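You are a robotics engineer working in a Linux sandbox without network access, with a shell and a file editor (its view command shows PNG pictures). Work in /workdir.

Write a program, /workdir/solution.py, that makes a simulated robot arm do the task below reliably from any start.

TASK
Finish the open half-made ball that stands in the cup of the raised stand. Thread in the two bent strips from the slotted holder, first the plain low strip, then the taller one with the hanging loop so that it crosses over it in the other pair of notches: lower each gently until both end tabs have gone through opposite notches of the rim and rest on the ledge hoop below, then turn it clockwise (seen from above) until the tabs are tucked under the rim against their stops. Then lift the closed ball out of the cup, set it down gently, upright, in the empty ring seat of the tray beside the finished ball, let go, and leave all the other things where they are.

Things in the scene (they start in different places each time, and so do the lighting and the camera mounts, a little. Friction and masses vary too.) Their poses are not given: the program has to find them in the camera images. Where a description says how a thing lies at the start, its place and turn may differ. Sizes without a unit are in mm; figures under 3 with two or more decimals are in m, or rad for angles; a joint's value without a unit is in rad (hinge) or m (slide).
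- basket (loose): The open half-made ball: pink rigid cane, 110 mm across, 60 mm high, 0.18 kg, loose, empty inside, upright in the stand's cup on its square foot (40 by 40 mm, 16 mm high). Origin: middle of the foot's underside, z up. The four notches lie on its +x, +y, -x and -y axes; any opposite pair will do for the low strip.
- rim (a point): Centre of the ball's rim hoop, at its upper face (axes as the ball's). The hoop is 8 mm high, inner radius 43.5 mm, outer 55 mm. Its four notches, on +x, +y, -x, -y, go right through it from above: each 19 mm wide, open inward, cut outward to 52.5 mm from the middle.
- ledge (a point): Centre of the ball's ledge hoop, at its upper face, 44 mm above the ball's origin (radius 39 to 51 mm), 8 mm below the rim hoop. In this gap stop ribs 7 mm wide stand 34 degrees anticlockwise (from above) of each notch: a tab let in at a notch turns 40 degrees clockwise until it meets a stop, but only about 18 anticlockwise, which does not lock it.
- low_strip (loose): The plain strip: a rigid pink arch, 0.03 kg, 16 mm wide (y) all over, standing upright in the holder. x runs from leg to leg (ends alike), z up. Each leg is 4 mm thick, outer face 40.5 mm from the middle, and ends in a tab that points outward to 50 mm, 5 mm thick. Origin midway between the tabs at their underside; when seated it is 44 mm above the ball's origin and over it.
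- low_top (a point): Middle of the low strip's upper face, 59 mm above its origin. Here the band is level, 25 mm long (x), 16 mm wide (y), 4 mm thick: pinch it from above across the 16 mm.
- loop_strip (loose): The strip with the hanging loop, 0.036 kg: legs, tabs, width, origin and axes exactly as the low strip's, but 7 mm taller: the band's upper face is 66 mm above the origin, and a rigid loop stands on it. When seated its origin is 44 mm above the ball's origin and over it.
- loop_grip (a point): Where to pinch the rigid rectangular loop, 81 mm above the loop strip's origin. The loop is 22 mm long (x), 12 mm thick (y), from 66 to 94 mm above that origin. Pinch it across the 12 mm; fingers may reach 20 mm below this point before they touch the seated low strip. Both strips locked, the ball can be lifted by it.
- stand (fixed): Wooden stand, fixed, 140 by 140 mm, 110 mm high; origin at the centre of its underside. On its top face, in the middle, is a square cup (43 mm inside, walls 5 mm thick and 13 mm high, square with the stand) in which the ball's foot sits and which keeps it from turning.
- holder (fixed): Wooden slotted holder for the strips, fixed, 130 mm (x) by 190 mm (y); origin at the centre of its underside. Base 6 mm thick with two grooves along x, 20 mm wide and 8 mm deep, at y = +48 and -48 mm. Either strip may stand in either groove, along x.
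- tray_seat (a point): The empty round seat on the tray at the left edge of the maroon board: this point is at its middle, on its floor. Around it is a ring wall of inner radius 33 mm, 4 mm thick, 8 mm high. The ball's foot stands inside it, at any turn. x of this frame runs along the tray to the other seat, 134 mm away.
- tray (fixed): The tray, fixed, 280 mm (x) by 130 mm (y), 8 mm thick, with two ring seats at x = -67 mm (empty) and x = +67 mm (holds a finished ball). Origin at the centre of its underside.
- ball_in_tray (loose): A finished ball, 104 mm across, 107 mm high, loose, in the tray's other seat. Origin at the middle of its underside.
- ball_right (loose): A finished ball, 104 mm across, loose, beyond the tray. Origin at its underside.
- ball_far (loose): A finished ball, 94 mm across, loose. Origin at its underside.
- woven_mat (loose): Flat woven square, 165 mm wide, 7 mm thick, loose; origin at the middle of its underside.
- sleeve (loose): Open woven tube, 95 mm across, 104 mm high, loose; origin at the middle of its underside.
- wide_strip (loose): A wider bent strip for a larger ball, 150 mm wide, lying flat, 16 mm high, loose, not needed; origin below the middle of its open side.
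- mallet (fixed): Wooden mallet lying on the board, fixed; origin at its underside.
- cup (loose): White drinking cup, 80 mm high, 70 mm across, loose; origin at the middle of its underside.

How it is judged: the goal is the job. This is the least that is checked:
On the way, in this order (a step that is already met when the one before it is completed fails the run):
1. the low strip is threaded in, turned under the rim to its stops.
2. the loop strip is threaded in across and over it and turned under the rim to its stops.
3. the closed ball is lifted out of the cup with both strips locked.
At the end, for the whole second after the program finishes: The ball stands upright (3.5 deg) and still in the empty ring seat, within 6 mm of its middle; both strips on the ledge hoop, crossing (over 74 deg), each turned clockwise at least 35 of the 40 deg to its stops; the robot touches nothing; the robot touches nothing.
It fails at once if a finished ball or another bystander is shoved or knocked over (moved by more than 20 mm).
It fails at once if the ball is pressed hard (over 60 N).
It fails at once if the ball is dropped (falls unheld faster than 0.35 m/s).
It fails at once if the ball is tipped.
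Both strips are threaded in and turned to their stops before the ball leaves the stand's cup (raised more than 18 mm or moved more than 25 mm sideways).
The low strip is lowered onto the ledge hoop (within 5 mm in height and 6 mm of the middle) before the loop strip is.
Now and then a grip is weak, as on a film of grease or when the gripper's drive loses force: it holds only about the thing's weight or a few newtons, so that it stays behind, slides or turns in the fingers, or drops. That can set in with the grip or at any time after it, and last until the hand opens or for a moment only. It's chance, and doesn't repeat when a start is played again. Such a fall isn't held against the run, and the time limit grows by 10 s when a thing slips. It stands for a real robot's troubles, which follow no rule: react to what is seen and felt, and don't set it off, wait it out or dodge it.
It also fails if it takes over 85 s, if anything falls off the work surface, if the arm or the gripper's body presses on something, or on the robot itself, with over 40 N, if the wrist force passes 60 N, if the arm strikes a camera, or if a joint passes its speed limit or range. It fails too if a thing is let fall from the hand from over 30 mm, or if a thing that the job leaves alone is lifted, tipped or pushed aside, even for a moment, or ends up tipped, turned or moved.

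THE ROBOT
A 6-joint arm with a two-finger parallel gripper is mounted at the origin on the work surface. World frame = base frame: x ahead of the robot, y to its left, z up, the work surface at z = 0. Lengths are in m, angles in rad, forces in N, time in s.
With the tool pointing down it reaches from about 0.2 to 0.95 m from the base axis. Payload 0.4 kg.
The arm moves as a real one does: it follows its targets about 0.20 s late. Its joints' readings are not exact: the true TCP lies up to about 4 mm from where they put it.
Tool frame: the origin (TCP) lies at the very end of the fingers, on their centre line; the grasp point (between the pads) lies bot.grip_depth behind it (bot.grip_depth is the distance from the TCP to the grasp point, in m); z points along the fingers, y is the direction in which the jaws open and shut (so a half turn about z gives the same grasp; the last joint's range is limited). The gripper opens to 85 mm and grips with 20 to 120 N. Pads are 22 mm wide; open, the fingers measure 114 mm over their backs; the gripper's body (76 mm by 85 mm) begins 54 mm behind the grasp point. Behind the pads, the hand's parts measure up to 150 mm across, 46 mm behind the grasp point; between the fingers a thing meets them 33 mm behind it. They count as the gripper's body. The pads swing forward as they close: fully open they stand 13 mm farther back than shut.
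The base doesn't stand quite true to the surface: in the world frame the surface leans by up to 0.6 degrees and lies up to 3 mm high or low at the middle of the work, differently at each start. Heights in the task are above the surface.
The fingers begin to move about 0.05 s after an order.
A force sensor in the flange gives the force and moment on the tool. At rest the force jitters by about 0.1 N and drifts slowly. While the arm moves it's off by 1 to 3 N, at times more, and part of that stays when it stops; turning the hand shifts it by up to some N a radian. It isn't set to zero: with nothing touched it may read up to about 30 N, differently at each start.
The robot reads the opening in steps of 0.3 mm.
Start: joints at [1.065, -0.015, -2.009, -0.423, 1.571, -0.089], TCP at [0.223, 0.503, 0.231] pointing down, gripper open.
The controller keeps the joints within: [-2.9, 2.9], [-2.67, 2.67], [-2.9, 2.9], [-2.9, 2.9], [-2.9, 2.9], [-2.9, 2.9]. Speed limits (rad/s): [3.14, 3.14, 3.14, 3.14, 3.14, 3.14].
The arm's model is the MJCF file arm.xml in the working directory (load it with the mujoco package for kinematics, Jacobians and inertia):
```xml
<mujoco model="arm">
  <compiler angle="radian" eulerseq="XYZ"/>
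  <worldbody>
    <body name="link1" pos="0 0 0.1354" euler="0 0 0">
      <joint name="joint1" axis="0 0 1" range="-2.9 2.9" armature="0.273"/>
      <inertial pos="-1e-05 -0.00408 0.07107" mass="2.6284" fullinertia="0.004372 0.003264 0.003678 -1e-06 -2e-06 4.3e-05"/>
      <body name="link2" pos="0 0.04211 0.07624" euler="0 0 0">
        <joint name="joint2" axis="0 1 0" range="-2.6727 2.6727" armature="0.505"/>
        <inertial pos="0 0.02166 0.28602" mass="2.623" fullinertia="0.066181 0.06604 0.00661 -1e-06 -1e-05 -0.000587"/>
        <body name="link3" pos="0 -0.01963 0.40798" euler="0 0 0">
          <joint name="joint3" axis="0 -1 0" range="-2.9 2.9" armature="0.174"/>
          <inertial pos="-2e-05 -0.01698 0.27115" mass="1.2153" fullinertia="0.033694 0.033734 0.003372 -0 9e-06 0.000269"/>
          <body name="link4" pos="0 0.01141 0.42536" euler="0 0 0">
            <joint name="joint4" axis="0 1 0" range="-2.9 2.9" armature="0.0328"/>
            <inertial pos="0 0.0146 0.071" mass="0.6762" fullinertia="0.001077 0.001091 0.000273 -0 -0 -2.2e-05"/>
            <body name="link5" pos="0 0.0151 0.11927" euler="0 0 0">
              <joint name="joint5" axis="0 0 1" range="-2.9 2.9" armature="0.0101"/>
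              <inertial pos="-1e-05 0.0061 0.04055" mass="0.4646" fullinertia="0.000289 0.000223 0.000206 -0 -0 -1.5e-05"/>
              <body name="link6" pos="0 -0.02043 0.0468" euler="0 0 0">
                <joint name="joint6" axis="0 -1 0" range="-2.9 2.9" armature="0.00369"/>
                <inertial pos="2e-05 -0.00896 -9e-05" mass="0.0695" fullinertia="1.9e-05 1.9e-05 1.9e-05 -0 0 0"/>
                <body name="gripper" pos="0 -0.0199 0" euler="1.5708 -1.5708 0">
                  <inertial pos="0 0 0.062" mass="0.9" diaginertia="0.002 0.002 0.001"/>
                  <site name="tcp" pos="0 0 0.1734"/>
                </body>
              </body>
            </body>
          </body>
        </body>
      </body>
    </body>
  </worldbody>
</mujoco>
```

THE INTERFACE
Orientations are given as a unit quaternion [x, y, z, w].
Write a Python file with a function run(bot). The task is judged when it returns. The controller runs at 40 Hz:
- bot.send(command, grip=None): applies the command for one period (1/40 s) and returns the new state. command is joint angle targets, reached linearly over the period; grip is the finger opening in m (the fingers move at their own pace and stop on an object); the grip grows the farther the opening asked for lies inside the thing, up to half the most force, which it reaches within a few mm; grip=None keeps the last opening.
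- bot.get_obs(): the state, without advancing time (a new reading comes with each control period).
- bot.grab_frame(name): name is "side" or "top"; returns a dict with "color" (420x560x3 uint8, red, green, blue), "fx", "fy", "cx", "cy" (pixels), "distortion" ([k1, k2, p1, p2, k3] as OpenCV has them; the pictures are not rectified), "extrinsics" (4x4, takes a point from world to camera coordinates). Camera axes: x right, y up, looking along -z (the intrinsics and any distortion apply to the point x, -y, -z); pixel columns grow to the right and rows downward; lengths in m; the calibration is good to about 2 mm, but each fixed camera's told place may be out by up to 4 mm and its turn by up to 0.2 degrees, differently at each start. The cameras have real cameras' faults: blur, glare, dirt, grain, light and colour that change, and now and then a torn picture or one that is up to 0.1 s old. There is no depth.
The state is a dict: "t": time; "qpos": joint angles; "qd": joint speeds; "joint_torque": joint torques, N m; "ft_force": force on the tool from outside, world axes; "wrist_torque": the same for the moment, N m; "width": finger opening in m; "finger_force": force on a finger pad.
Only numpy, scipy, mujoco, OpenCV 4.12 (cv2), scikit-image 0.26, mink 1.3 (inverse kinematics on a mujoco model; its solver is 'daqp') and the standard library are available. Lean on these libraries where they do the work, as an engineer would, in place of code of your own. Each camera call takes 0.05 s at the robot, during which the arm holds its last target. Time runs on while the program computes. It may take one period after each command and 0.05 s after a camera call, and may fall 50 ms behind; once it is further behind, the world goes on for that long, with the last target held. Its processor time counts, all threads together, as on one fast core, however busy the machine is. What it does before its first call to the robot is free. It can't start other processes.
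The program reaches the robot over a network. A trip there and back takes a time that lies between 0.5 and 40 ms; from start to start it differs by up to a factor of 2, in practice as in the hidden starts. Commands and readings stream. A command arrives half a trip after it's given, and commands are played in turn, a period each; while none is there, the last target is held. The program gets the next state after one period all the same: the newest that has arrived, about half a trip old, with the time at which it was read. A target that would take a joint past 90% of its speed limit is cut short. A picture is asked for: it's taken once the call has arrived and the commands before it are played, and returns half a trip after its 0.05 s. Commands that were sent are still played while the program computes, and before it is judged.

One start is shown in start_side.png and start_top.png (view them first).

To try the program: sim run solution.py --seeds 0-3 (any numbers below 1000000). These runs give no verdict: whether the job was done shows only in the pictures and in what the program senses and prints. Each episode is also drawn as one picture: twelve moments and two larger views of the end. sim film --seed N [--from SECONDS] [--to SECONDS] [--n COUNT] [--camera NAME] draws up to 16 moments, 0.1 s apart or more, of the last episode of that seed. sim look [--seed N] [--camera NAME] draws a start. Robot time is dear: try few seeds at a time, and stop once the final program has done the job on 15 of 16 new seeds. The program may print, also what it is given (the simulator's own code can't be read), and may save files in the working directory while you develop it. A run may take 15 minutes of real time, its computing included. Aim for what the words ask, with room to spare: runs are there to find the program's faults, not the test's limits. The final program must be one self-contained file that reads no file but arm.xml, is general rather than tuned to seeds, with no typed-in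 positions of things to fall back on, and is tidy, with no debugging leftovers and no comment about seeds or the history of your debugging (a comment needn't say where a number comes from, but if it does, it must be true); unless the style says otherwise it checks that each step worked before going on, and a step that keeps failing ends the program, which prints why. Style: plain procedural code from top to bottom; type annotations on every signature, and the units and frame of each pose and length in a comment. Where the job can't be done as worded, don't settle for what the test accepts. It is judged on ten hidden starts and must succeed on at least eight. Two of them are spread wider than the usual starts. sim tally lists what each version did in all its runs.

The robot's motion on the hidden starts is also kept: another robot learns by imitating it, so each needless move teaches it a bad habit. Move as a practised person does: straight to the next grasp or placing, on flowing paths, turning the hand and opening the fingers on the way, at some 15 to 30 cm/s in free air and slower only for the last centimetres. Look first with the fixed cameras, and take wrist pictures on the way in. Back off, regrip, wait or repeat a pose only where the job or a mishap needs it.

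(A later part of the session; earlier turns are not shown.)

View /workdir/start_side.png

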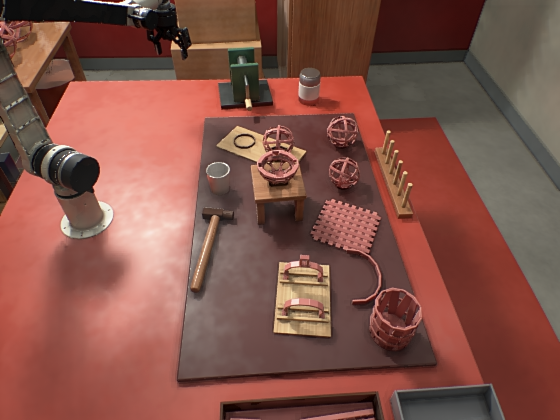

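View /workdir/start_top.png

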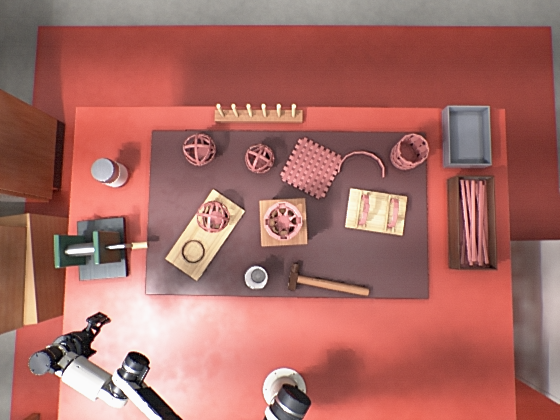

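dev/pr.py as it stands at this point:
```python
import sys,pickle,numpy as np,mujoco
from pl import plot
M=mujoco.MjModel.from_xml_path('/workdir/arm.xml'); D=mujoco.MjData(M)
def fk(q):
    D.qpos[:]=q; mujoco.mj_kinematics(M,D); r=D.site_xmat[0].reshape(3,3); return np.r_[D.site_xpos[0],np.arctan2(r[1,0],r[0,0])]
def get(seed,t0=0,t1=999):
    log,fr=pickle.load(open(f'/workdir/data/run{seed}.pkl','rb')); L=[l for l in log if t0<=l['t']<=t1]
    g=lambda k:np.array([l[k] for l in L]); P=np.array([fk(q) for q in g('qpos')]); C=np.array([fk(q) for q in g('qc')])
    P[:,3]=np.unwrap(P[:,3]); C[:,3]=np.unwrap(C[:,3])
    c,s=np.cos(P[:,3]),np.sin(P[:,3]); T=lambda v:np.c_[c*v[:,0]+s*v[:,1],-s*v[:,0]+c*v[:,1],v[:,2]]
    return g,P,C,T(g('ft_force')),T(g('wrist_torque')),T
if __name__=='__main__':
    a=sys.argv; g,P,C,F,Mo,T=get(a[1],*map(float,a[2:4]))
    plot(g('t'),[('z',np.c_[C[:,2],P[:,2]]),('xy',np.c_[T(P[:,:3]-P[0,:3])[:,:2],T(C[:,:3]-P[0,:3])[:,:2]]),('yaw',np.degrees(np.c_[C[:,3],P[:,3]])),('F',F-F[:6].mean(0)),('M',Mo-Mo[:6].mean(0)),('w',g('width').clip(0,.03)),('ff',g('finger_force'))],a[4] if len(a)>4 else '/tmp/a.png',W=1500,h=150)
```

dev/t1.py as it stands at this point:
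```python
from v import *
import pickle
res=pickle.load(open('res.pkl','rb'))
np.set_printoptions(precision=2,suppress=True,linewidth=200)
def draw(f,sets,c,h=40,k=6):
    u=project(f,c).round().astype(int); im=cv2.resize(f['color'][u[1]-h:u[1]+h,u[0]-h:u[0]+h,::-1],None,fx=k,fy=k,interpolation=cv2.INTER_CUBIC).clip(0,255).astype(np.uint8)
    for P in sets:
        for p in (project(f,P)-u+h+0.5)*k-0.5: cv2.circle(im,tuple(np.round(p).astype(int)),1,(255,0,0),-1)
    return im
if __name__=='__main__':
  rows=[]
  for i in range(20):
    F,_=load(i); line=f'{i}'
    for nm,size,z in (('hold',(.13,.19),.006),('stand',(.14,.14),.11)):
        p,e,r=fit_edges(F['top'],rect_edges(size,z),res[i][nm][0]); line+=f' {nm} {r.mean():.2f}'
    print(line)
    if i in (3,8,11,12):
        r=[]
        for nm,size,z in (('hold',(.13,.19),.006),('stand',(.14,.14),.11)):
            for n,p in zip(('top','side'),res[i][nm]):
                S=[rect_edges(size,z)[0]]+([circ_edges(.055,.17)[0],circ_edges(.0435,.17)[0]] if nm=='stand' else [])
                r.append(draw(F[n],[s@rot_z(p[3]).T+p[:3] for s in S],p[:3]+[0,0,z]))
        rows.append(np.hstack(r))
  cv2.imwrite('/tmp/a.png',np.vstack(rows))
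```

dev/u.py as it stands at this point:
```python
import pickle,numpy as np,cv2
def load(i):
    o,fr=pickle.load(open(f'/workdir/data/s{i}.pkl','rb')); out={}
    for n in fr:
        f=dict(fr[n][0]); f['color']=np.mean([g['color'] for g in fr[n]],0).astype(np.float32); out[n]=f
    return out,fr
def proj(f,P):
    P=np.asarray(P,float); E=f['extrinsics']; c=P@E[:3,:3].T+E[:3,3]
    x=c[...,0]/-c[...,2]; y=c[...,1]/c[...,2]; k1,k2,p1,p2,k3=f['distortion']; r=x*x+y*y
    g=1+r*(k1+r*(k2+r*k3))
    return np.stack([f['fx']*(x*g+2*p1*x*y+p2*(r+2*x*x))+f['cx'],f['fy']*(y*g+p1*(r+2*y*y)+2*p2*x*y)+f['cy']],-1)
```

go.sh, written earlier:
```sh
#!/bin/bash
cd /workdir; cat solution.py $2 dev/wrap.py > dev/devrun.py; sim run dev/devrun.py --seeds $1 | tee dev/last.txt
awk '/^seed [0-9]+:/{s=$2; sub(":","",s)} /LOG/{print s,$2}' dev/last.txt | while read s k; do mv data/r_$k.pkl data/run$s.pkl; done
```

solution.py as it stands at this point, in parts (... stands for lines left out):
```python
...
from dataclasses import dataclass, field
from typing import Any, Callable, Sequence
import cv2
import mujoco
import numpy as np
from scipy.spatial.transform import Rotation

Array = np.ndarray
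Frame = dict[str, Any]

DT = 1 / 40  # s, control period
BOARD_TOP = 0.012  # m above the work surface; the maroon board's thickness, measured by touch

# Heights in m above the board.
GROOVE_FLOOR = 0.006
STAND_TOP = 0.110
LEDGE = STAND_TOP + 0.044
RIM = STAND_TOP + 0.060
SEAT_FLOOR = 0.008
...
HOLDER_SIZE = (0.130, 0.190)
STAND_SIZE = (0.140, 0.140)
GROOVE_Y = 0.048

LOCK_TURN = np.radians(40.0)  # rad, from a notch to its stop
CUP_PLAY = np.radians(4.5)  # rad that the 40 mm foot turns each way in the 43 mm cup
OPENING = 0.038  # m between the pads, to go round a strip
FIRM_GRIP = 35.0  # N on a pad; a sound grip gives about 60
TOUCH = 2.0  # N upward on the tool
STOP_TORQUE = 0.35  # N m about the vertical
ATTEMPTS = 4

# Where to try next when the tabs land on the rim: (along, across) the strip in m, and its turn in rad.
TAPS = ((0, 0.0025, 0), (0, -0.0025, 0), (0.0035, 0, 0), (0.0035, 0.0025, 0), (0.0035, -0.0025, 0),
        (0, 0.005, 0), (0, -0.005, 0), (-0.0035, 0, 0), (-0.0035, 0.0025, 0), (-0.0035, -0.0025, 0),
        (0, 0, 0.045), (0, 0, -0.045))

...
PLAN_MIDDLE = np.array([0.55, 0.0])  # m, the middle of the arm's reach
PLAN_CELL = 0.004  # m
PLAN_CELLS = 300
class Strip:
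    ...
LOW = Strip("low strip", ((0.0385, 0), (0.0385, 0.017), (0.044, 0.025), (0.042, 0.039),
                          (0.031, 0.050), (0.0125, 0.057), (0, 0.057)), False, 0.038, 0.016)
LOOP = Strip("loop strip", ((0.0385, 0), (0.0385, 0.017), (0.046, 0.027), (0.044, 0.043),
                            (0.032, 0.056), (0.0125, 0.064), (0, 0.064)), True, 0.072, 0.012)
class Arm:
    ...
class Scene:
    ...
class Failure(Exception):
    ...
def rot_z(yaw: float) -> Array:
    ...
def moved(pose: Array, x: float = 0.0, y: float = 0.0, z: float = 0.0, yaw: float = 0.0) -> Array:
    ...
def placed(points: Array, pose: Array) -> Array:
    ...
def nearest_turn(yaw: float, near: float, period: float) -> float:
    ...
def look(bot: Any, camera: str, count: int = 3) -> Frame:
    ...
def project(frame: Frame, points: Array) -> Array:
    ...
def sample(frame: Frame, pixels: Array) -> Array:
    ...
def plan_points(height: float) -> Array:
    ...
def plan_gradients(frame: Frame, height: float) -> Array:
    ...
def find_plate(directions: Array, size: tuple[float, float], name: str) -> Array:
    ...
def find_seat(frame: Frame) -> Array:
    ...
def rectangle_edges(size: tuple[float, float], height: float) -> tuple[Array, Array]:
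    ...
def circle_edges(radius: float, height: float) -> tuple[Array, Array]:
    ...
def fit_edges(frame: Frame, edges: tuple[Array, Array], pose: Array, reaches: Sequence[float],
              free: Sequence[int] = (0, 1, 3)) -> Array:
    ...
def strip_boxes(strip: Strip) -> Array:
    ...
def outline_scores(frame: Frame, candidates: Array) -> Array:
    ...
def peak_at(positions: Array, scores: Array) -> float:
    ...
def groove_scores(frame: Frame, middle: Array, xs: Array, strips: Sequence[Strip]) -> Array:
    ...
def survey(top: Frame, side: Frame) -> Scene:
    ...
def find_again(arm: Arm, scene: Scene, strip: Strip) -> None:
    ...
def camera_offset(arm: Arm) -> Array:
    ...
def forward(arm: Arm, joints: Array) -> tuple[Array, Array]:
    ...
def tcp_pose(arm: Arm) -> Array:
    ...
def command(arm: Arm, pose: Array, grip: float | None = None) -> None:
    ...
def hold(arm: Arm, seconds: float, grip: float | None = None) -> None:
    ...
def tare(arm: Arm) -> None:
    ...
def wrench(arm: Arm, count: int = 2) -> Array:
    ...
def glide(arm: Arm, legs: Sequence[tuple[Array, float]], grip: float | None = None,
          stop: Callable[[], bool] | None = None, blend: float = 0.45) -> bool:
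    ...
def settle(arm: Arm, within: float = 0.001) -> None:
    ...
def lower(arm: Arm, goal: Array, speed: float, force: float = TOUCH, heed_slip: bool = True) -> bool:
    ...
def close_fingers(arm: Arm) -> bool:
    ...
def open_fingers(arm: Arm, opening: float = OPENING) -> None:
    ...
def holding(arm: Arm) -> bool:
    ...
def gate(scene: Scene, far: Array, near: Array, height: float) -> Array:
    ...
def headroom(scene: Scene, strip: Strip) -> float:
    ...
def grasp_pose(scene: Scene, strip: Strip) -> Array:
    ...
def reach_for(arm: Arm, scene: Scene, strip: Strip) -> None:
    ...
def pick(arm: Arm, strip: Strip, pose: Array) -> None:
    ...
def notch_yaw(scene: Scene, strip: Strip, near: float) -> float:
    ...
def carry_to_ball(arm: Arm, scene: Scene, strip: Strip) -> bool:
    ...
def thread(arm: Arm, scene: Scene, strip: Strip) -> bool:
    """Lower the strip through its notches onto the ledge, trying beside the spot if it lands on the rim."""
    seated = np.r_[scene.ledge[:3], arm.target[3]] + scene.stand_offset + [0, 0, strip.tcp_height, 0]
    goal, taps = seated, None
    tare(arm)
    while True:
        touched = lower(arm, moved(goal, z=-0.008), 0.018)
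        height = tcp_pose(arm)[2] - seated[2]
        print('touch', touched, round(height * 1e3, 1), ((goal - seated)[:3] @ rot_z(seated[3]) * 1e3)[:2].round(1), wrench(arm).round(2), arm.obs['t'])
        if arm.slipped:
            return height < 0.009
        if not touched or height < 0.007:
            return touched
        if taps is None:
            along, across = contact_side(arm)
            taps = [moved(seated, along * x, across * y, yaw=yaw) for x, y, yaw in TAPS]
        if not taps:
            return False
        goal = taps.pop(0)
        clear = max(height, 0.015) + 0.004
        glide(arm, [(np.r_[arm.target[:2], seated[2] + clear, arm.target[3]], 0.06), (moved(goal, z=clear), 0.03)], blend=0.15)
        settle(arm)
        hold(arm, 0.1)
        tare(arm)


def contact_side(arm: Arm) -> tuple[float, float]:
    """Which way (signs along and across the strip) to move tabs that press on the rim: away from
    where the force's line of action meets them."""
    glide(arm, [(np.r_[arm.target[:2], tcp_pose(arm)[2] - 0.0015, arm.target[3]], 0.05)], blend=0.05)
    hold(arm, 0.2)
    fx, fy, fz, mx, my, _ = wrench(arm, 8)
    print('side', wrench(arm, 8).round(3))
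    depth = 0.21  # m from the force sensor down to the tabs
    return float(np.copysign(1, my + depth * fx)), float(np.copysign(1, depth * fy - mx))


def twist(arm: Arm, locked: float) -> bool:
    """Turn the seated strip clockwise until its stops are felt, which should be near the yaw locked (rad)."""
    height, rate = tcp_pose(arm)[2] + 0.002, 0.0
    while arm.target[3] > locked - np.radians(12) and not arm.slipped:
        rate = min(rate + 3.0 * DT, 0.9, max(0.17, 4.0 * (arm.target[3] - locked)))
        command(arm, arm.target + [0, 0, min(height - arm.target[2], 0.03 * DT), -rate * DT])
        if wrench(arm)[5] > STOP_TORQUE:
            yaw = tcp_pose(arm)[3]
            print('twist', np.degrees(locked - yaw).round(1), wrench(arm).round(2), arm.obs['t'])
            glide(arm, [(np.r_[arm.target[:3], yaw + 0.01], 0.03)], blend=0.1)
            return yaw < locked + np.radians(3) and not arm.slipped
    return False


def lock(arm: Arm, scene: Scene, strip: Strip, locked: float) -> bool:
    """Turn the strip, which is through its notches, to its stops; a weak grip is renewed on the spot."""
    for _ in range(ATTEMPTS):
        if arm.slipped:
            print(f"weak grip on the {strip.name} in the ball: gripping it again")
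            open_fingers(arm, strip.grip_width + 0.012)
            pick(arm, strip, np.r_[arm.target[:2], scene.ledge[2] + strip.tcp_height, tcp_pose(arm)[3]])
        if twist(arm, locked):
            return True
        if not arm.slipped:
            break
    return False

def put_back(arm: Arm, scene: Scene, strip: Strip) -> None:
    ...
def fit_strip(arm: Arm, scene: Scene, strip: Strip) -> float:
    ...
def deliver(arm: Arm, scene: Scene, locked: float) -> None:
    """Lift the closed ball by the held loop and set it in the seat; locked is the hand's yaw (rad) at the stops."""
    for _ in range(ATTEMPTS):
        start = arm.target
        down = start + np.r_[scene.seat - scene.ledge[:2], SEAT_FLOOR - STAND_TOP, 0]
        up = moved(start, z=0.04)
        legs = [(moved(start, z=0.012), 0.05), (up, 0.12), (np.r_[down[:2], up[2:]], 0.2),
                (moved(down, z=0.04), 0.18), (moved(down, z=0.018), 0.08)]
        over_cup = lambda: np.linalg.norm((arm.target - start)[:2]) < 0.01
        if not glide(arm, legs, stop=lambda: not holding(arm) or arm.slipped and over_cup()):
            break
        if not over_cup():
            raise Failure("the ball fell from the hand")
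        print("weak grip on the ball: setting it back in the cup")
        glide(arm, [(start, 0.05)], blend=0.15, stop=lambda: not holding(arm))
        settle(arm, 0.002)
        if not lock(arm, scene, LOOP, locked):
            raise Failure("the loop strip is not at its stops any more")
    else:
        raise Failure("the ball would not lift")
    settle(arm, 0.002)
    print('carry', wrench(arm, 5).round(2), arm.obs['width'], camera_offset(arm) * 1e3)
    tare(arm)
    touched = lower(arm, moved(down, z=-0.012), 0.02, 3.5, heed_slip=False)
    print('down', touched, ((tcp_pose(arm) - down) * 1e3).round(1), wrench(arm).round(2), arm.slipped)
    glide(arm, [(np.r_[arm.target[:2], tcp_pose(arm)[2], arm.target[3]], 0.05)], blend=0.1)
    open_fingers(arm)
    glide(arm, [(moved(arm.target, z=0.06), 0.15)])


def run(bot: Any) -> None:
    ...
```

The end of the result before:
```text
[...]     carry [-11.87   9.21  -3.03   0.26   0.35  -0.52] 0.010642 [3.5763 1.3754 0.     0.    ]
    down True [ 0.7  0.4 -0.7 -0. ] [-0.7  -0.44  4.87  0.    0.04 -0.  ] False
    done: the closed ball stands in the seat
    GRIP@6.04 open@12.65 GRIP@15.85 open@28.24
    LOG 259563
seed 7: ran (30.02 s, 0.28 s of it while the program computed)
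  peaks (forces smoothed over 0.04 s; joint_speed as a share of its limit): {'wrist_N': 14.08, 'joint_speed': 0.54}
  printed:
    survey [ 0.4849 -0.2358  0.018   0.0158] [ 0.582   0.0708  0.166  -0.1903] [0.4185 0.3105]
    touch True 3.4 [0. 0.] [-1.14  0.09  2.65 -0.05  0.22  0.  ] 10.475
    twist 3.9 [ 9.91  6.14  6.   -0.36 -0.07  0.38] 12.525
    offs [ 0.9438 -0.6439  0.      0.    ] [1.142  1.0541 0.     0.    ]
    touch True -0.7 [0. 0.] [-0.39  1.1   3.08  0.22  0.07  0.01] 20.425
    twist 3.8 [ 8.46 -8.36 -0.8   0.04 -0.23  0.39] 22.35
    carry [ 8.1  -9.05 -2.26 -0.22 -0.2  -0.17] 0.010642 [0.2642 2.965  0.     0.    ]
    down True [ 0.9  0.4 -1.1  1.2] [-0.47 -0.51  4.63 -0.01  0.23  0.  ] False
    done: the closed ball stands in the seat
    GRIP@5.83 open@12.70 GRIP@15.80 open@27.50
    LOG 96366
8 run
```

```bash
cd /workdir/dev; python pr.py 5 0 99 /tmp/a.png; cat > t8.py <<'E'
import sys,pickle; sys.path.insert(0,'..')
from solution import *
import solution as S
from t1 import draw
np.set_printoptions(precision=2,suppress=True,linewidth=200)
model=mujoco.MjModel.from_xml_path('../arm.xml')
class B:
    def __init__(s,fr): s.fr=fr
    def grab_frame(s,n): return s.fr[2]
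    def get_obs(s): return s.fr[1]
ims=[]; fe=S.fit_edges; last={}
def spy(f,e,p,r,free): q=fe(f,e,p,r,free); last.update(f=f,P=placed(e[0],q),c=q); return q
S.fit_edges=spy
for s in range(8):
    log,fr=pickle.load(open(f'../data/run{s}.pkl','rb')); T=[x for x in fr[6:-2] if x[0]=='top']; out=[]
    for k,x in enumerate(T):
        arm=Arm(B(x),model,mujoco.MjData(model),x[1],None,np.zeros(4)); o=camera_offset(arm)[:2]*1e3; out.append(np.r_[o,tcp_pose(arm)[2]*1e3].round(1).tolist())
        if k in(2,5,8) and s in (0,1,4,5): ims.append(draw(last['f'],[last['P']],moved(last['c'],-.03)[:3],32,7))
    print(s,*out)
cv2.imwrite('/tmp/b.png',np.hstack([np.vstack(ims[k:k+3]) for k in range(0,12,3)]))
E
python t8.py
```

View /tmp/a.png

View /tmp/b.png

```text
0 [-1.3, -3.5, 87.7] [-1.3, -3.4, 87.1] [-1.2, -3.4, 86.7] [-1.8, -1.1, 232.1] [-1.7, -1.1, 231.7] [-1.7, -1.1, 231.4] [-2.1, -1.4, 159.4] [-2.2, -1.4, 159.1] [-2.2, -1.4, 158.9]
1 [7.6, -7.0, 87.4] [7.7, -7.1, 86.9] [7.5, -6.7, 86.6] [6.0, -4.2, 232.0] [5.9, -4.2, 231.6] [6.0, -4.2, 231.4] [7.2, -3.5, 157.1] [7.3, -3.5, 156.8] [7.3, -3.5, 156.6]
2 [0.4, 0.3, 87.5] [0.2, -0.4, 86.9] [0.1, -0.2, 86.6] [-1.2, 0.2, 232.0] [-1.2, 0.1, 231.6] [-1.2, 0.0, 231.4] [-1.7, -0.6, 159.0] [-1.8, -0.4, 158.7] [-1.6, -0.5, 158.4]
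3 [2.0, 0.5, 87.8] [1.8, 0.7, 87.3] [1.4, -0.4, 86.8] [-0.4, 1.4, 232.0] [-0.4, 1.2, 231.7] [0.1, 1.3, 231.5] [0.2, 1.5, 158.7] [0.2, 1.5, 158.4] [0.2, 1.6, 158.2]
4 [4.6, -5.7, 87.6] [4.8, -5.5, 87.1] [4.8, -5.7, 86.7] [3.0, -0.4, 232.2] [3.2, -0.3, 231.8] [3.4, -0.3, 231.6] [1.8, -1.2, 156.3] [1.6, -1.2, 155.9] [1.5, -1.2, 155.7]
5 [4.1, -3.3, 87.6] [4.1, -3.7, 87.0] [3.9, -4.3, 86.7] [0.9, -0.2, 231.9] [1.0, -0.4, 231.6] [0.8, -0.4, 231.4] [1.7, 1.1, 160.0] [1.7, 1.1, 159.6] [1.5, 1.2, 159.4]
6 [3.9, 0.7, 87.3] [4.0, 1.2, 86.8] [3.9, 1.0, 86.5] [2.7, 0.0, 231.9] [2.7, -0.1, 231.5] [2.6, 0.1, 231.3] [3.6, 1.7, 158.0] [3.6, 1.5, 157.7] [3.5, 1.6, 157.4]
7 [1.3, -0.0, 87.7] [1.1, -0.3, 87.1] [0.8, -0.7, 86.7] [1.3, 1.0, 232.1] [1.1, 1.0, 231.8] [1.4, 1.1, 231.5] [0.2, 3.1, 159.7] [0.1, 3.1, 159.4] [0.1, 3.2, 159.2]
```

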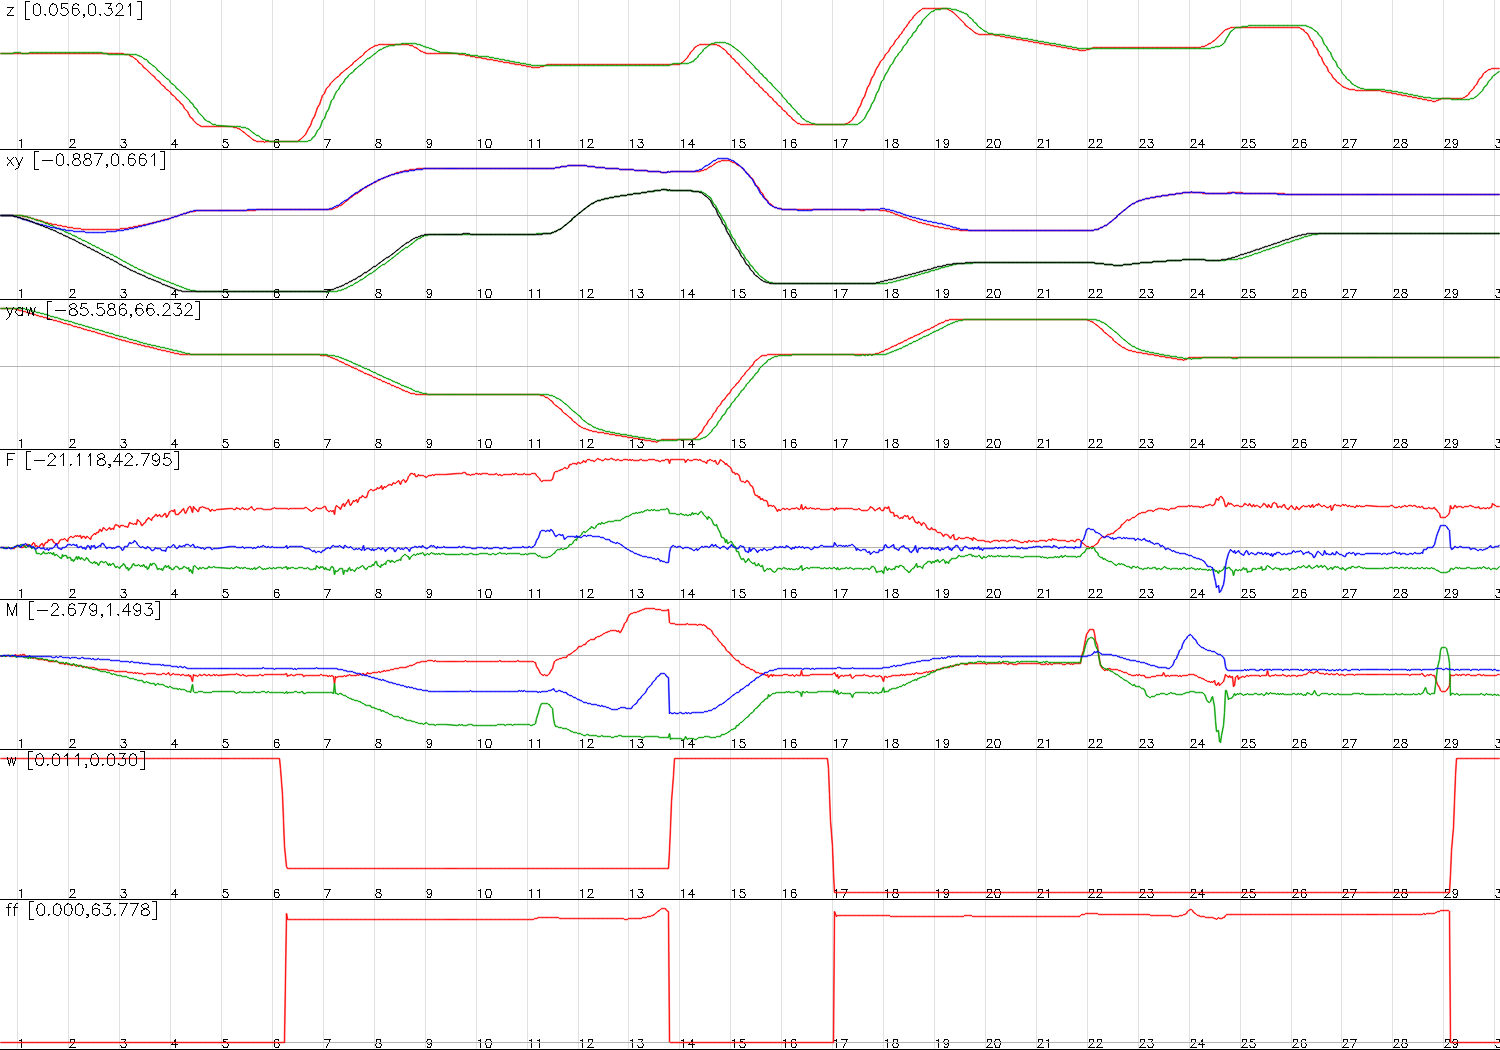

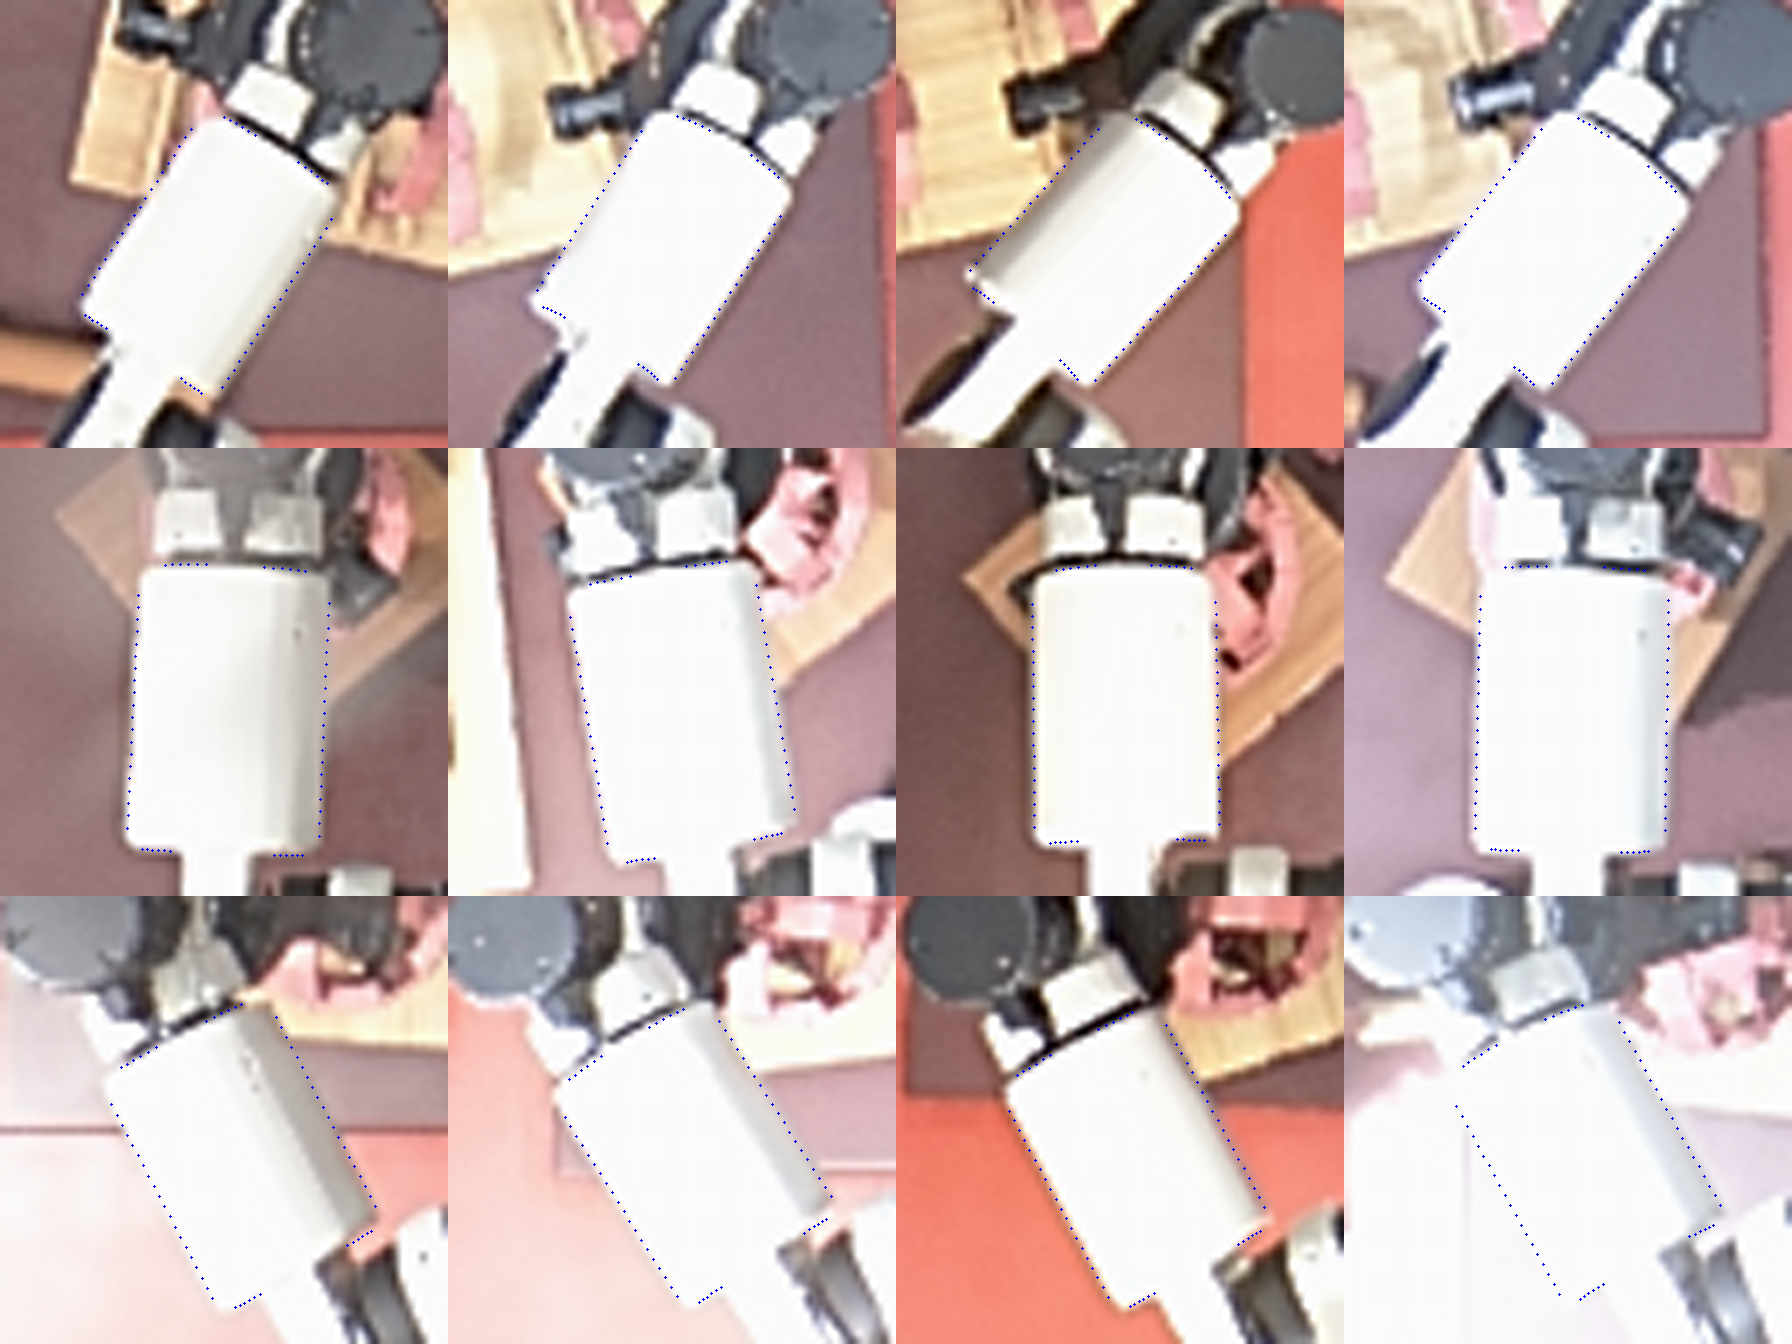

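```bash
cd /workdir/dev; cat > t9.py <<'E'
import sys; sys.path.insert(0,'..')
from solution import *
from u import load
from scipy.optimize import least_squares
Z=[]
for i in range(20):
    F,_=load(i); s=find_seat(F['top']); c=np.r_[s,.024]; ring=circle_edges(.035,0)[0]
    cs=c+np.c_[np.mgrid[-30:31,-30:31].reshape(2,-1).T*.0005,np.zeros(61*61)]
    b=np.sort(sample(F['side'],project(F['side'],cs[:,None]+ring)).sum(2),1)[:,:40].sum(1); c2=cs[b.argmin()]
    r=least_squares(lambda p:np.r_[project(F['top'],p)-project(F['top'],c),project(F['side'],p)-project(F['side'],c2)],c); Z.append(r.x[2]*1e3-12)
print(np.round(Z,1),np.median(Z),np.mean(Z),np.std(Z))
E
python t9.py
```

```text
[ 1.5 14.1 11.2 17.7  4.3 14.3 18.7 17.8 12.2  7.5 20.1 12.2  8.   9.9
  0.6  6.5 11.3 11.6  8.6 17.1] 11.415031398751289 11.255051645370973 5.405554126665702
```

```bash
cd /workdir; python - <<'E'
s=open('solution.py').read()
s=s.replace("the maroon board's thickness, measured by touch","the maroon board's thickness, triangulated in pictures")
s=s.replace("STOP_TORQUE = 0.35  # N m about the vertical\n","")
a=s.index('def twist'); b=s.index('def lock(')
s=s[:a]+'''def twist(arm: Arm, locked: float) -> bool:
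    """Turn the seated strip clockwise until its stops are felt, which should be near the yaw locked (rad).
    The sensor's zero shifts as the hand turns, so a stop is a steep rise in torque over a few degrees."""
    ledge, rate = tcp_pose(arm)[2], 0.0
    height, turns, torques = ledge + 0.001, [], []
    while arm.target[3] > locked - np.radians(12) and not arm.slipped:
        rate = min(rate + 3.0 * DT, 0.9, max(0.19, 4.0 * (arm.target[3] - locked)))
        height = np.clip(height + 0.0005 * (wrench(arm)[2] - 1.0) * DT, ledge, ledge + 0.0022)  # keep the tabs light
        command(arm, arm.target + [0, 0, min(height - arm.target[2], 0.04 * DT), -rate * DT])
        turns.append(max(turns[-1:] + [locked - tcp_pose(arm)[3]]))
        torques.append(wrench(arm)[5])
        due = turns[-1] > -np.radians(3)
        if torques[-1] - np.interp(turns[-1] - np.radians(4), turns, torques) > (0.25 if due else 0.7):
            print('twist', np.degrees(turns[-1]).round(1), wrench(arm).round(2), arm.obs['t'])
            relaxed = tcp_pose(arm)[3] + np.radians(2)  # or the foot stays wedged in the cup
            glide(arm, [(np.r_[arm.target[:3], relaxed], 0.03)], blend=0.1)
            hold(arm, 0.15)
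            return due and not arm.slipped
    return False


'''+s[b:]
s=s.replace("contact_side(arm)","contact_side(arm, strip)").replace("def contact_side(arm: Arm)","def contact_side(arm: Arm, strip: Strip)").replace("depth = 0.21  # m from the force sensor","depth = 0.173 + strip.tcp_height  # m from the flange")
s=s.replace("print('carry', wrench(arm, 5).round(2), arm.obs['width'], camera_offset(arm) * 1e3)","print('carry', wrench(arm, 5).round(2), arm.obs['width'])")
s=s.replace("lower(arm, moved(goal, z=-0.008), 0.018)","lower(arm, moved(goal, z=-0.008), 0.016)")
open('solution.py','w').write(s)
E
dev/go.sh 8-19 | grep -v -e drawn -e printed -e LOG -e survey
```

```text
seed 8: ran (42.76 s, 0.42 s of it while the program computed)
  peaks (forces smoothed over 0.04 s; joint_speed as a share of its limit): {'wrist_N': 24.34, 'joint_speed': 0.41}
    touch True -0.3 [0. 0.] [-1.07  0.24  2.98  0.12  0.26  0.01] 11.55
    twist 3.7 [-4.91  2.06 -1.71 -0.06 -0.18  0.33] 13.475
    offs [5.2515 3.0559 0.     0.    ] [2.6903 3.7355 0.     0.    ]
    the loop strip slipped or would not go in: taking it afresh from the holder
    again [0.09 0.08 0.08 0.07 0.08 0.09 0.1  0.12 0.16 0.23 0.31 0.37 0.37 0.33 0.29 0.26 0.23 0.2  0.17 0.15 0.12 0.09 0.07 0.05 0.05] -0.0013343848480013843
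    touch False 27.6 [0. 0.] [ 0.16 -0.55  0.5   0.   -0.    0.  ] 22.2083
    the loop strip slipped or would not go in: taking it afresh from the holder
    again [0.1  0.09 0.08 0.07 0.08 0.08 0.09 0.1  0.11 0.17 0.27 0.38 0.44 0.42 0.37 0.32 0.27 0.23 0.21 0.17 0.14 0.1  0.08 0.07 0.06] 0.0006678683082397697
    touch True 0.0 [0. 0.] [-1.13 -0.82  2.94 -0.17  0.15  0.01] 33.3667
    twist 3.1 [-3.31 -3.92 -2.14  0.38  0.18  0.4 ] 35.1417
    carry [-3.04 -5.19 -1.91 -0.    0.01  0.1 ] 0.010642
    down True [ 0.9  0.5 -2.1  2.9] [ 1.35 -0.53  4.86 -0.12 -0.13 -0.  ] False
    done: the closed ball stands in the seat
    GRIP@6.39 open@13.82 GRIP@17.00 WEAK@17.25 open@17.93 GRIP@19.06 WEAK@22.21 GRIP@22.38 open@26.96 GRIP@28.42 open@40.24
seed 9: ran (37.17 s, 0.31 s of it while the program computed)
  peaks (forces smoothed over 0.04 s; joint_speed as a share of its limit): {'wrist_N': 12.58, 'joint_speed': 0.48}
    the low strip slipped or would not go in: taking it afresh from the holder
    again [0.15 0.12 0.1  0.09 0.09 0.1  0.13 0.18 0.24 0.32 0.42 0.47 0.43 0.32 0.23 0.18 0.17 0.19 0.2  0.21 0.21 0.21 0.21 0.21 0.21] -0.00289393544585939
    touch True -1.2 [0. 0.] [-0.1  -0.43  2.35 -0.11  0.06 -0.01] 15.925
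    twist 3.6 [10.89  2.11 -1.42 -0.01  0.01  0.14] 17.85
    offs [-1.7582 -3.8598  0.      0.    ] [-2.2639 -2.4314  0.      0.    ]
    touch True -0.5 [0. 0.] [-0.84  0.67  2.55  0.12  0.24 -0.01] 27.25
    twist 3.0 [ 2.59 -9.67 -1.59  0.1  -0.12  0.43] 29.05
    carry [ 2.01 -9.24 -2.53  0.06  0.01  0.1 ] 0.010642
    down True [ 0.8  0.5 -2.4  0.4] [ 0.22 -0.67  4.73 -0.09  0.09  0.01] False
    done: the closed ball stands in the seat
    GRIP@6.05 WEAK@6.92 open@9.35 GRIP@10.95 open@18.20 GRIP@21.80 open@34.62
seed 10: ran (30.47 s, 0.23 s of it while the program computed)
  peaks (forces smoothed over 0.04 s; joint_speed as a share of its limit): {'wrist_N': 8.64, 'joint_speed': 0.6}
    touch True 1.1 [0. 0.] [-0.38 -0.29  2.07 -0.05  0.1  -0.01] 10.775
    twist 3.7 [-17.88 -11.48  -2.34   0.64  -0.49   0.13] 12.7
    offs [ 2.0824 -2.9044  0.      0.    ] [ 0.9232 -1.2525  0.      0.    ]
    touch True -0.2 [0. 0.] [-0.4   0.41  2.61  0.18  0.04  0.01] 20.7
    twist 3.3 [-11.5   15.55  -1.69  -0.5   -0.57  -0.28] 22.5
    carry [-11.88  15.76  -1.6   -0.32  -0.23  -0.69] 0.010642
    down True [ 1.   0.2 -0.1  0.8] [-1.23 -0.62  5.6  -0.06  0.31  0.01] False
    done: the closed ball stands in the seat
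    GRIP@6.22 open@13.05 GRIP@15.95 open@28.00
seed 11: ran (31.5 s, 0.23 s of it while the program computed)
  peaks (forces smoothed over 0.04 s; joint_speed as a share of its limit): {'wrist_N': 9.56, 'joint_speed': 0.5}
    touch True -0.2 [0. 0.] [-0.2  -0.66  2.74 -0.16  0.08 -0.01] 10.8167
    twist 4.2 [ 9.34 -6.45 -2.06  0.42  0.2   0.24] 12.7917
    offs [7.001  0.5704 0.     0.    ] [5.3609 1.3584 0.     0.    ]
    touch True -0.2 [0. 0.] [-0.26  1.37  3.05  0.11  0.26 -0.03] 21.9167
    twist 3.3 [-6.84 -8.02 -1.63  0.08 -0.17  0.23] 23.7417
    carry [-7.33 -8.39 -2.82  0.04 -0.02 -0.07] 0.010642
    down True [ 0.9  0.5 -0.8 -0.2] [-0.08  0.23  3.51  0.   -0.02  0.  ] False
    done: the closed ball stands in the seat
    GRIP@6.00 open@13.14 GRIP@16.64 open@29.02
seed 12: ran (32.11 s, 0.33 s of it while the program computed)
  peaks (forces smoothed over 0.04 s; joint_speed as a share of its limit): {'wrist_N': 14.54, 'joint_speed': 0.35}
    touch True -0.5 [0. 0.] [-1.42 -0.08  2.28 -0.01  0.23 -0.  ] 11.3167
    twist 3.6 [-18.39   0.08  -1.95   0.09  -0.89   0.93] 13.2417
    offs [ 3.7307 -3.1995  0.      0.    ] [ 2.1156 -0.4158  0.      0.    ]
    touch True -0.3 [0. 0.] [ 0.17  0.38  2.14  0.15  0.01 -0.01] 22.9167
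    twist 3.2 [-0.95 15.11 -0.95 -1.05  0.02  0.55] 24.7167
    carry [-0.83 16.16 -2.37 -0.71 -0.06  0.22] 0.010955000000000001
    down True [ 0.7  0.4 -4.2  1.7] [ 0.69  0.01  3.72  0.02  0.07 -0.  ] False
    done: the closed ball stands in the seat
    GRIP@5.93 open@13.59 GRIP@17.29 open@29.62
seed 13: ran (32.27 s, 0.38 s of it while the program computed)
  peaks (forces smoothed over 0.04 s; joint_speed as a share of its limit): {'wrist_N': 14.34, 'joint_speed': 0.45}
    touch True 0.9 [0. 0.] [-0.53 -0.49  2.83 -0.16  0.13 -0.02] 11.25
    twist 3.5 [-10.22 -29.14  -0.77  -0.35   0.08   1.08] 13.15
    offs [-3.1589 -3.9736  0.      0.    ] [-3.2414 -2.9389  0.      0.    ]
    touch True 0.2 [0. 0.] [-0.63  0.96  2.95  0.14  0.19 -0.  ] 23.025
    twist 3.2 [-25.62   8.3   -1.66   0.01  -0.07   0.08] 24.825
    carry [-24.62   8.1   -2.18   0.01   0.03  -0.24] 0.010642
    down True [ 0.9  0.3 -0.8  1. ] [-0.03 -0.06  4.3  -0.06  0.07  0.  ] False
    done: the closed ball stands in the seat
    GRIP@6.16 open@13.50 GRIP@17.35 open@29.75
seed 14: ran (32.38 s, 0.23 s of it while the program computed)
  peaks (forces smoothed over 0.04 s; joint_speed as a share of its limit): {'wrist_N': 14.55, 'joint_speed': 0.36}
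    touch True -0.7 [0. 0.] [-0.26 -0.18  2.87 -0.1   0.11  0.  ] 11.7083
    twist 3.9 [-10.81  -2.47  -1.56   0.1   -0.09   0.53] 13.6583
    offs [ 3.7334 -3.6163  0.      0.    ] [ 3.1469 -2.632   0.      0.    ]
    touch True -0.2 [0. 0.] [-0.56  0.61  2.53  0.14  0.16 -0.01] 22.5333
    twist 3.5 [-3.23  9.64 -0.97 -0.08 -0.05  0.35] 24.3583
    carry [-2.66 10.05 -1.73 -0.08 -0.02 -0.01] 0.010642
    down True [ 0.7  0.5 -3.8  0.2] [-0.4  -0.87  4.73 -0.12  0.15  0.01] False
    done: the closed ball stands in the seat
    GRIP@6.30 open@14.01 GRIP@17.41 open@29.91
seed 15: ran (41.32 s, 0.23 s of it while the program computed)
  peaks (forces smoothed over 0.04 s; joint_speed as a share of its limit): {'wrist_N': 10.16, 'joint_speed': 0.35}
    touch True 3.6 [0. 0.] [-1.36  0.56  2.83  0.04  0.19  0.01] 11.1833
    twist 4.0 [ 5.99 -1.7  -1.72  0.49  0.02  0.19] 13.1333
    offs [ 2.19   -1.7171  0.      0.    ] [ 1.0627 -0.767   0.      0.    ]
    touch False 18.6 [0. 0.] [ 0.2   0.33  0.16 -0.    0.    0.  ] 20.5083
    the loop strip slipped or would not go in: taking it afresh from the holder
    again [0.18 0.18 0.18 0.2  0.21 0.23 0.24 0.26 0.28 0.34 0.44 0.52 0.52 0.42 0.32 0.26 0.22 0.21 0.19 0.17 0.15 0.14 0.14 0.14 0.15] -0.001789562759730982
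    touch True -0.5 [0. 0.] [ 0.19 -0.28  2.58 -0.12  0.08  0.02] 31.9333
    twist 3.6 [1.65 8.65 0.52 0.87 0.71 0.5 ] 33.7583
    carry [ 3.06  4.82 -2.3  -0.13  0.08  0.07] 0.010642
    down True [ 0.9  0.  -1.   2.3] [-0.09 -0.47  3.61  0.   -0.03  0.  ] False
    done: the closed ball stands in the seat
    GRIP@6.11 open@13.48 GRIP@16.73 WEAK@20.51 GRIP@20.98 open@25.36 GRIP@26.93 open@38.86
seed 16: stopped at 85.00 s: out of time (85.0 s, 0.21 s of it while the program computed)
  peaks (forces smoothed over 0.04 s; joint_speed as a share of its limit): {'wrist_N': 9.56, 'joint_speed': 0.46}
    touch True -0.9 [0. 0.] [-1.81 -0.55  2.53 -0.09  0.18 -0.01] 11.1417
    twist 3.6 [-7.03  2.24 -2.02  0.06  0.22  0.11] 13.0667
    offs [7.0085 2.5424 0.     0.    ] [5.454  2.3651 0.     0.    ]
    touch True 14.5 [0. 0.] [-0.89  1.19  2.6   0.23  0.35 -0.03] 21.4667
    side [ 0.157  0.354 -0.109  0.009 -0.005 -0.001]
    touch True 14.7 [0.  2.5] [-0.67 -0.06  2.66  0.03  0.35 -0.  ] 23.0917
    touch True 15.5 [-0.  -2.5] [-0.63  0.84  3.66  0.11  0.08 -0.01] 24.6167
    touch True 15.4 [ 3.5 -0. ] [-0.26 -0.13  2.27  0.03  0.01 -0.  ] 26.2917
    touch True 15.3 [3.5 2.5] [-0.4   0.46  2.11  0.14  0.1  -0.01] 27.9167
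    touch True 14.0 [ 3.5 -2.5] [ 0.38 -0.17  2.32 -0.18 -0.29 -0.04] 29.4667
    touch True 15.5 [-0.  5.] [-0.68  0.29  2.91  0.19  0.39 -0.02] 31.0417
    touch True 15.4 [ 0. -5.] [-0.29  0.78  2.2   0.07 -0.   -0.01] 32.5667
    touch True 13.9 [-3.5  0. ] [-1.8   0.86  2.88  0.2   0.44 -0.04] 34.0667
    touch True 13.5 [-3.5  2.5] [-0.47  1.02  2.9   0.22  0.23 -0.03] 35.7167
    touch True 13.9 [-3.5 -2.5] [-0.8   0.14  2.5   0.03  0.24 -0.02] 37.2667
    touch True 13.5 [0. 0.] [-0.07 -0.06  2.5   0.02  0.22 -0.01] 38.9917
    touch True 15.6 [0. 0.] [ 0.76 -0.12  2.18 -0.02 -0.12 -0.01] 40.5917
    the loop strip slipped or would not go in: taking it afresh from the holder
    again [0.13 0.13 0.13 0.14 0.14 0.15 0.18 0.22 0.31 0.46 0.63 0.67 0.57 0.43 0.32 0.24 0.19 0.14 0.1  0.07 0.05 0.04 0.03 0.03 0.03] -0.003598355935184056
    touch True 14.8 [0. 0.] [-0.06  0.7   2.37  0.18  0.15  0.  ] 51.85
    side [-0.991  1.615  4.658  0.384  0.485 -0.018]
    touch True 14.2 [0.  2.5] [-0.68  0.51  2.62  0.13  0.35 -0.01] 53.725
    touch True 15.5 [-0.  -2.5] [ 0.22  0.13  2.1  -0.07 -0.06 -0.02] 55.2
    touch True 15.4 [ 3.5 -0. ] [ 0.68 -0.3   2.14 -0.05 -0.02 -0.  ] 56.9
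    touch True 15.3 [3.5 2.5] [-0.05 -0.28  2.64 -0.01 -0.   -0.02] 58.525
    touch True 15.4 [ 3.5 -2.5] [ 0.34 -0.15  2.71 -0.02 -0.   -0.02] 60.05
    touch True 14.0 [-0.  5.] [-0.53  1.08  2.47  0.22  0.22 -0.04] 61.625
    touch True 16.0 [ 0. -5.] [ 0.87  0.16  2.36 -0.03 -0.16 -0.01] 63.125
    touch True 13.5 [-3.5  0. ] [ 0.02  0.66  2.1   0.17  0.12 -0.02] 64.65
    touch True 12.8 [-3.5  2.5] [-0.37  0.62  2.41  0.13  0.25 -0.04] 66.275
    touch True 12.1 [-3.5 -2.5] [-0.74 -0.39  2.18  0.01  0.23 -0.01] 67.85
    touch True 11.7 [0. 0.] [-0.25  0.08  2.2   0.03  0.26 -0.02] 69.525
    touch True 12.1 [0. 0.] [-0.    0.06  2.8   0.07  0.2  -0.  ] 71.275
    the loop strip slipped or would not go in: taking it afresh from the holder
    again [0.13 0.14 0.14 0.15 0.15 0.16 0.19 0.24 0.36 0.52 0.65 0.64 0.51 0.39 0.3  0.23 0.17 0.13 0.09 0.06 0.04 0.03 0.03 0.03 0.03] -0.00485701387815459
    touch True 15.2 [0. 0.] [-0.59  0.47  3.02  0.18  0.13 -0.02] 82.5333
    side [-1.968  2.268  6.609  0.583  0.457 -0.019]
    touch True 15.1 [-0.  -2.5] [-0.71  0.24  2.07  0.07  0.06  0.01] 84.2333
seed 17: ran (32.2 s, 0.17 s of it while the program computed)
  peaks (forces smoothed over 0.04 s; joint_speed as a share of its limit): {'wrist_N': 13.35, 'joint_speed': 0.4}
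    touch True 3.8 [0. 0.] [-0.48 -0.06  2.94 -0.04  0.22  0.01] 11.8417
    twist 3.9 [-9.84 15.48 -2.06 -0.55 -0.34 -0.14] 13.7917
    offs [ 6.413  -7.3324  0.      0.    ] [ 4.5372 -3.9425  0.      0.    ]
    touch True -0.5 [0. 0.] [-0.08  1.45  2.09  0.18  0.02 -0.  ] 23.0917
    twist 3.0 [13.51  8.65 -0.75 -0.39  0.54  0.68] 24.8667
    carry [13.29  8.73 -2.64 -0.31  0.5   0.38] 0.010642
    down True [ 0.6  0.3 -0.3 -0. ] [-1.13  0.2   5.87  0.01  0.15  0.01] False
    done: the closed ball stands in the seat
    GRIP@6.47 open@14.14 GRIP@17.74 open@29.72
seed 18: ran (44.88 s, 0.32 s of it while the program computed)
  peaks (forces smoothed over 0.04 s; joint_speed as a share of its limit): {'wrist_N': 12.25, 'joint_speed': 0.43}
    the low strip slipped or would not go in: taking it afresh from the holder
    again [0.08 0.07 0.07 0.06 0.06 0.07 0.08 0.1  0.13 0.18 0.26 0.35 0.4  0.37 0.28 0.23 0.2  0.2  0.2  0.19 0.18 0.16 0.14 0.11 0.09] 0.00029300323180945034
    touch False 15.6 [0. 0.] [-0.15  0.65 -0.18 -0.01 -0.    0.  ] 15.3417
    the low strip slipped or would not go in: taking it afresh from the holder
    again [0.07 0.07 0.06 0.06 0.06 0.06 0.08 0.09 0.13 0.17 0.24 0.33 0.39 0.37 0.31 0.25 0.22 0.22 0.22 0.21 0.19 0.17 0.14 0.12 0.1 ] 0.0008959337638547416
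    touch True 0.7 [0. 0.] [-0.2   0.07  2.7  -0.04  0.1  -0.01] 24.9083
    twist 3.9 [12.47  8.34 -2.16  0.17 -0.12 -0.12] 26.8583
    offs [ 3.737  -2.6023  0.      0.    ] [ 1.7901 -1.0525  0.      0.    ]
    touch True 0.2 [0. 0.] [0.14 0.75 3.16 0.29 0.12 0.01] 35.2583
    twist 3.3 [  7.42 -10.97  -1.22  -0.03  -0.03   0.41] 37.0583
    carry [  6.98 -10.9   -2.2   -0.03  -0.03   0.04] 0.010642
    down True [ 0.9 -0.1 -2.3  1.7] [-1.22  0.2   4.39 -0.01  0.25 -0.  ] False
    done: the closed ball stands in the seat
    GRIP@6.05 WEAK@7.17 GRIP@7.38 open@10.28 GRIP@11.93 WEAK@15.34 GRIP@15.49 open@19.27 GRIP@20.73 open@27.21 GRIP@30.41 open@42.36
seed 19: ran (30.77 s, 0.23 s of it while the program computed)
  peaks (forces smoothed over 0.04 s; joint_speed as a share of its limit): {'wrist_N': 12.99, 'joint_speed': 0.51}
    touch True 1.9 [0. 0.] [-0.94  0.51  3.19  0.13  0.19  0.01] 11.0583
    twist 3.7 [14.6  -7.18 -2.12 -0.13  0.09  0.28] 12.9833
    offs [-2.8567 -3.2731  0.      0.    ] [-2.4935 -1.2622  0.      0.    ]
    touch True -0.2 [0. 0.] [-0.54 -0.9   2.94 -0.13  0.2   0.02] 21.0833
    twist 3.2 [ 4.8  13.55 -0.35  0.08  0.06  0.09] 22.8833
    carry [ 4.88 12.9  -1.16 -0.04  0.03 -0.22] 0.010642
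    down True [ 0.9  0.6 -0.9  3.9] [ 0.47 -0.77  4.1  -0.12  0.07  0.02] False
    done: the closed ball stands in the seat
    GRIP@6.34 open@13.33 GRIP@16.33 open@28.28
12 run
```

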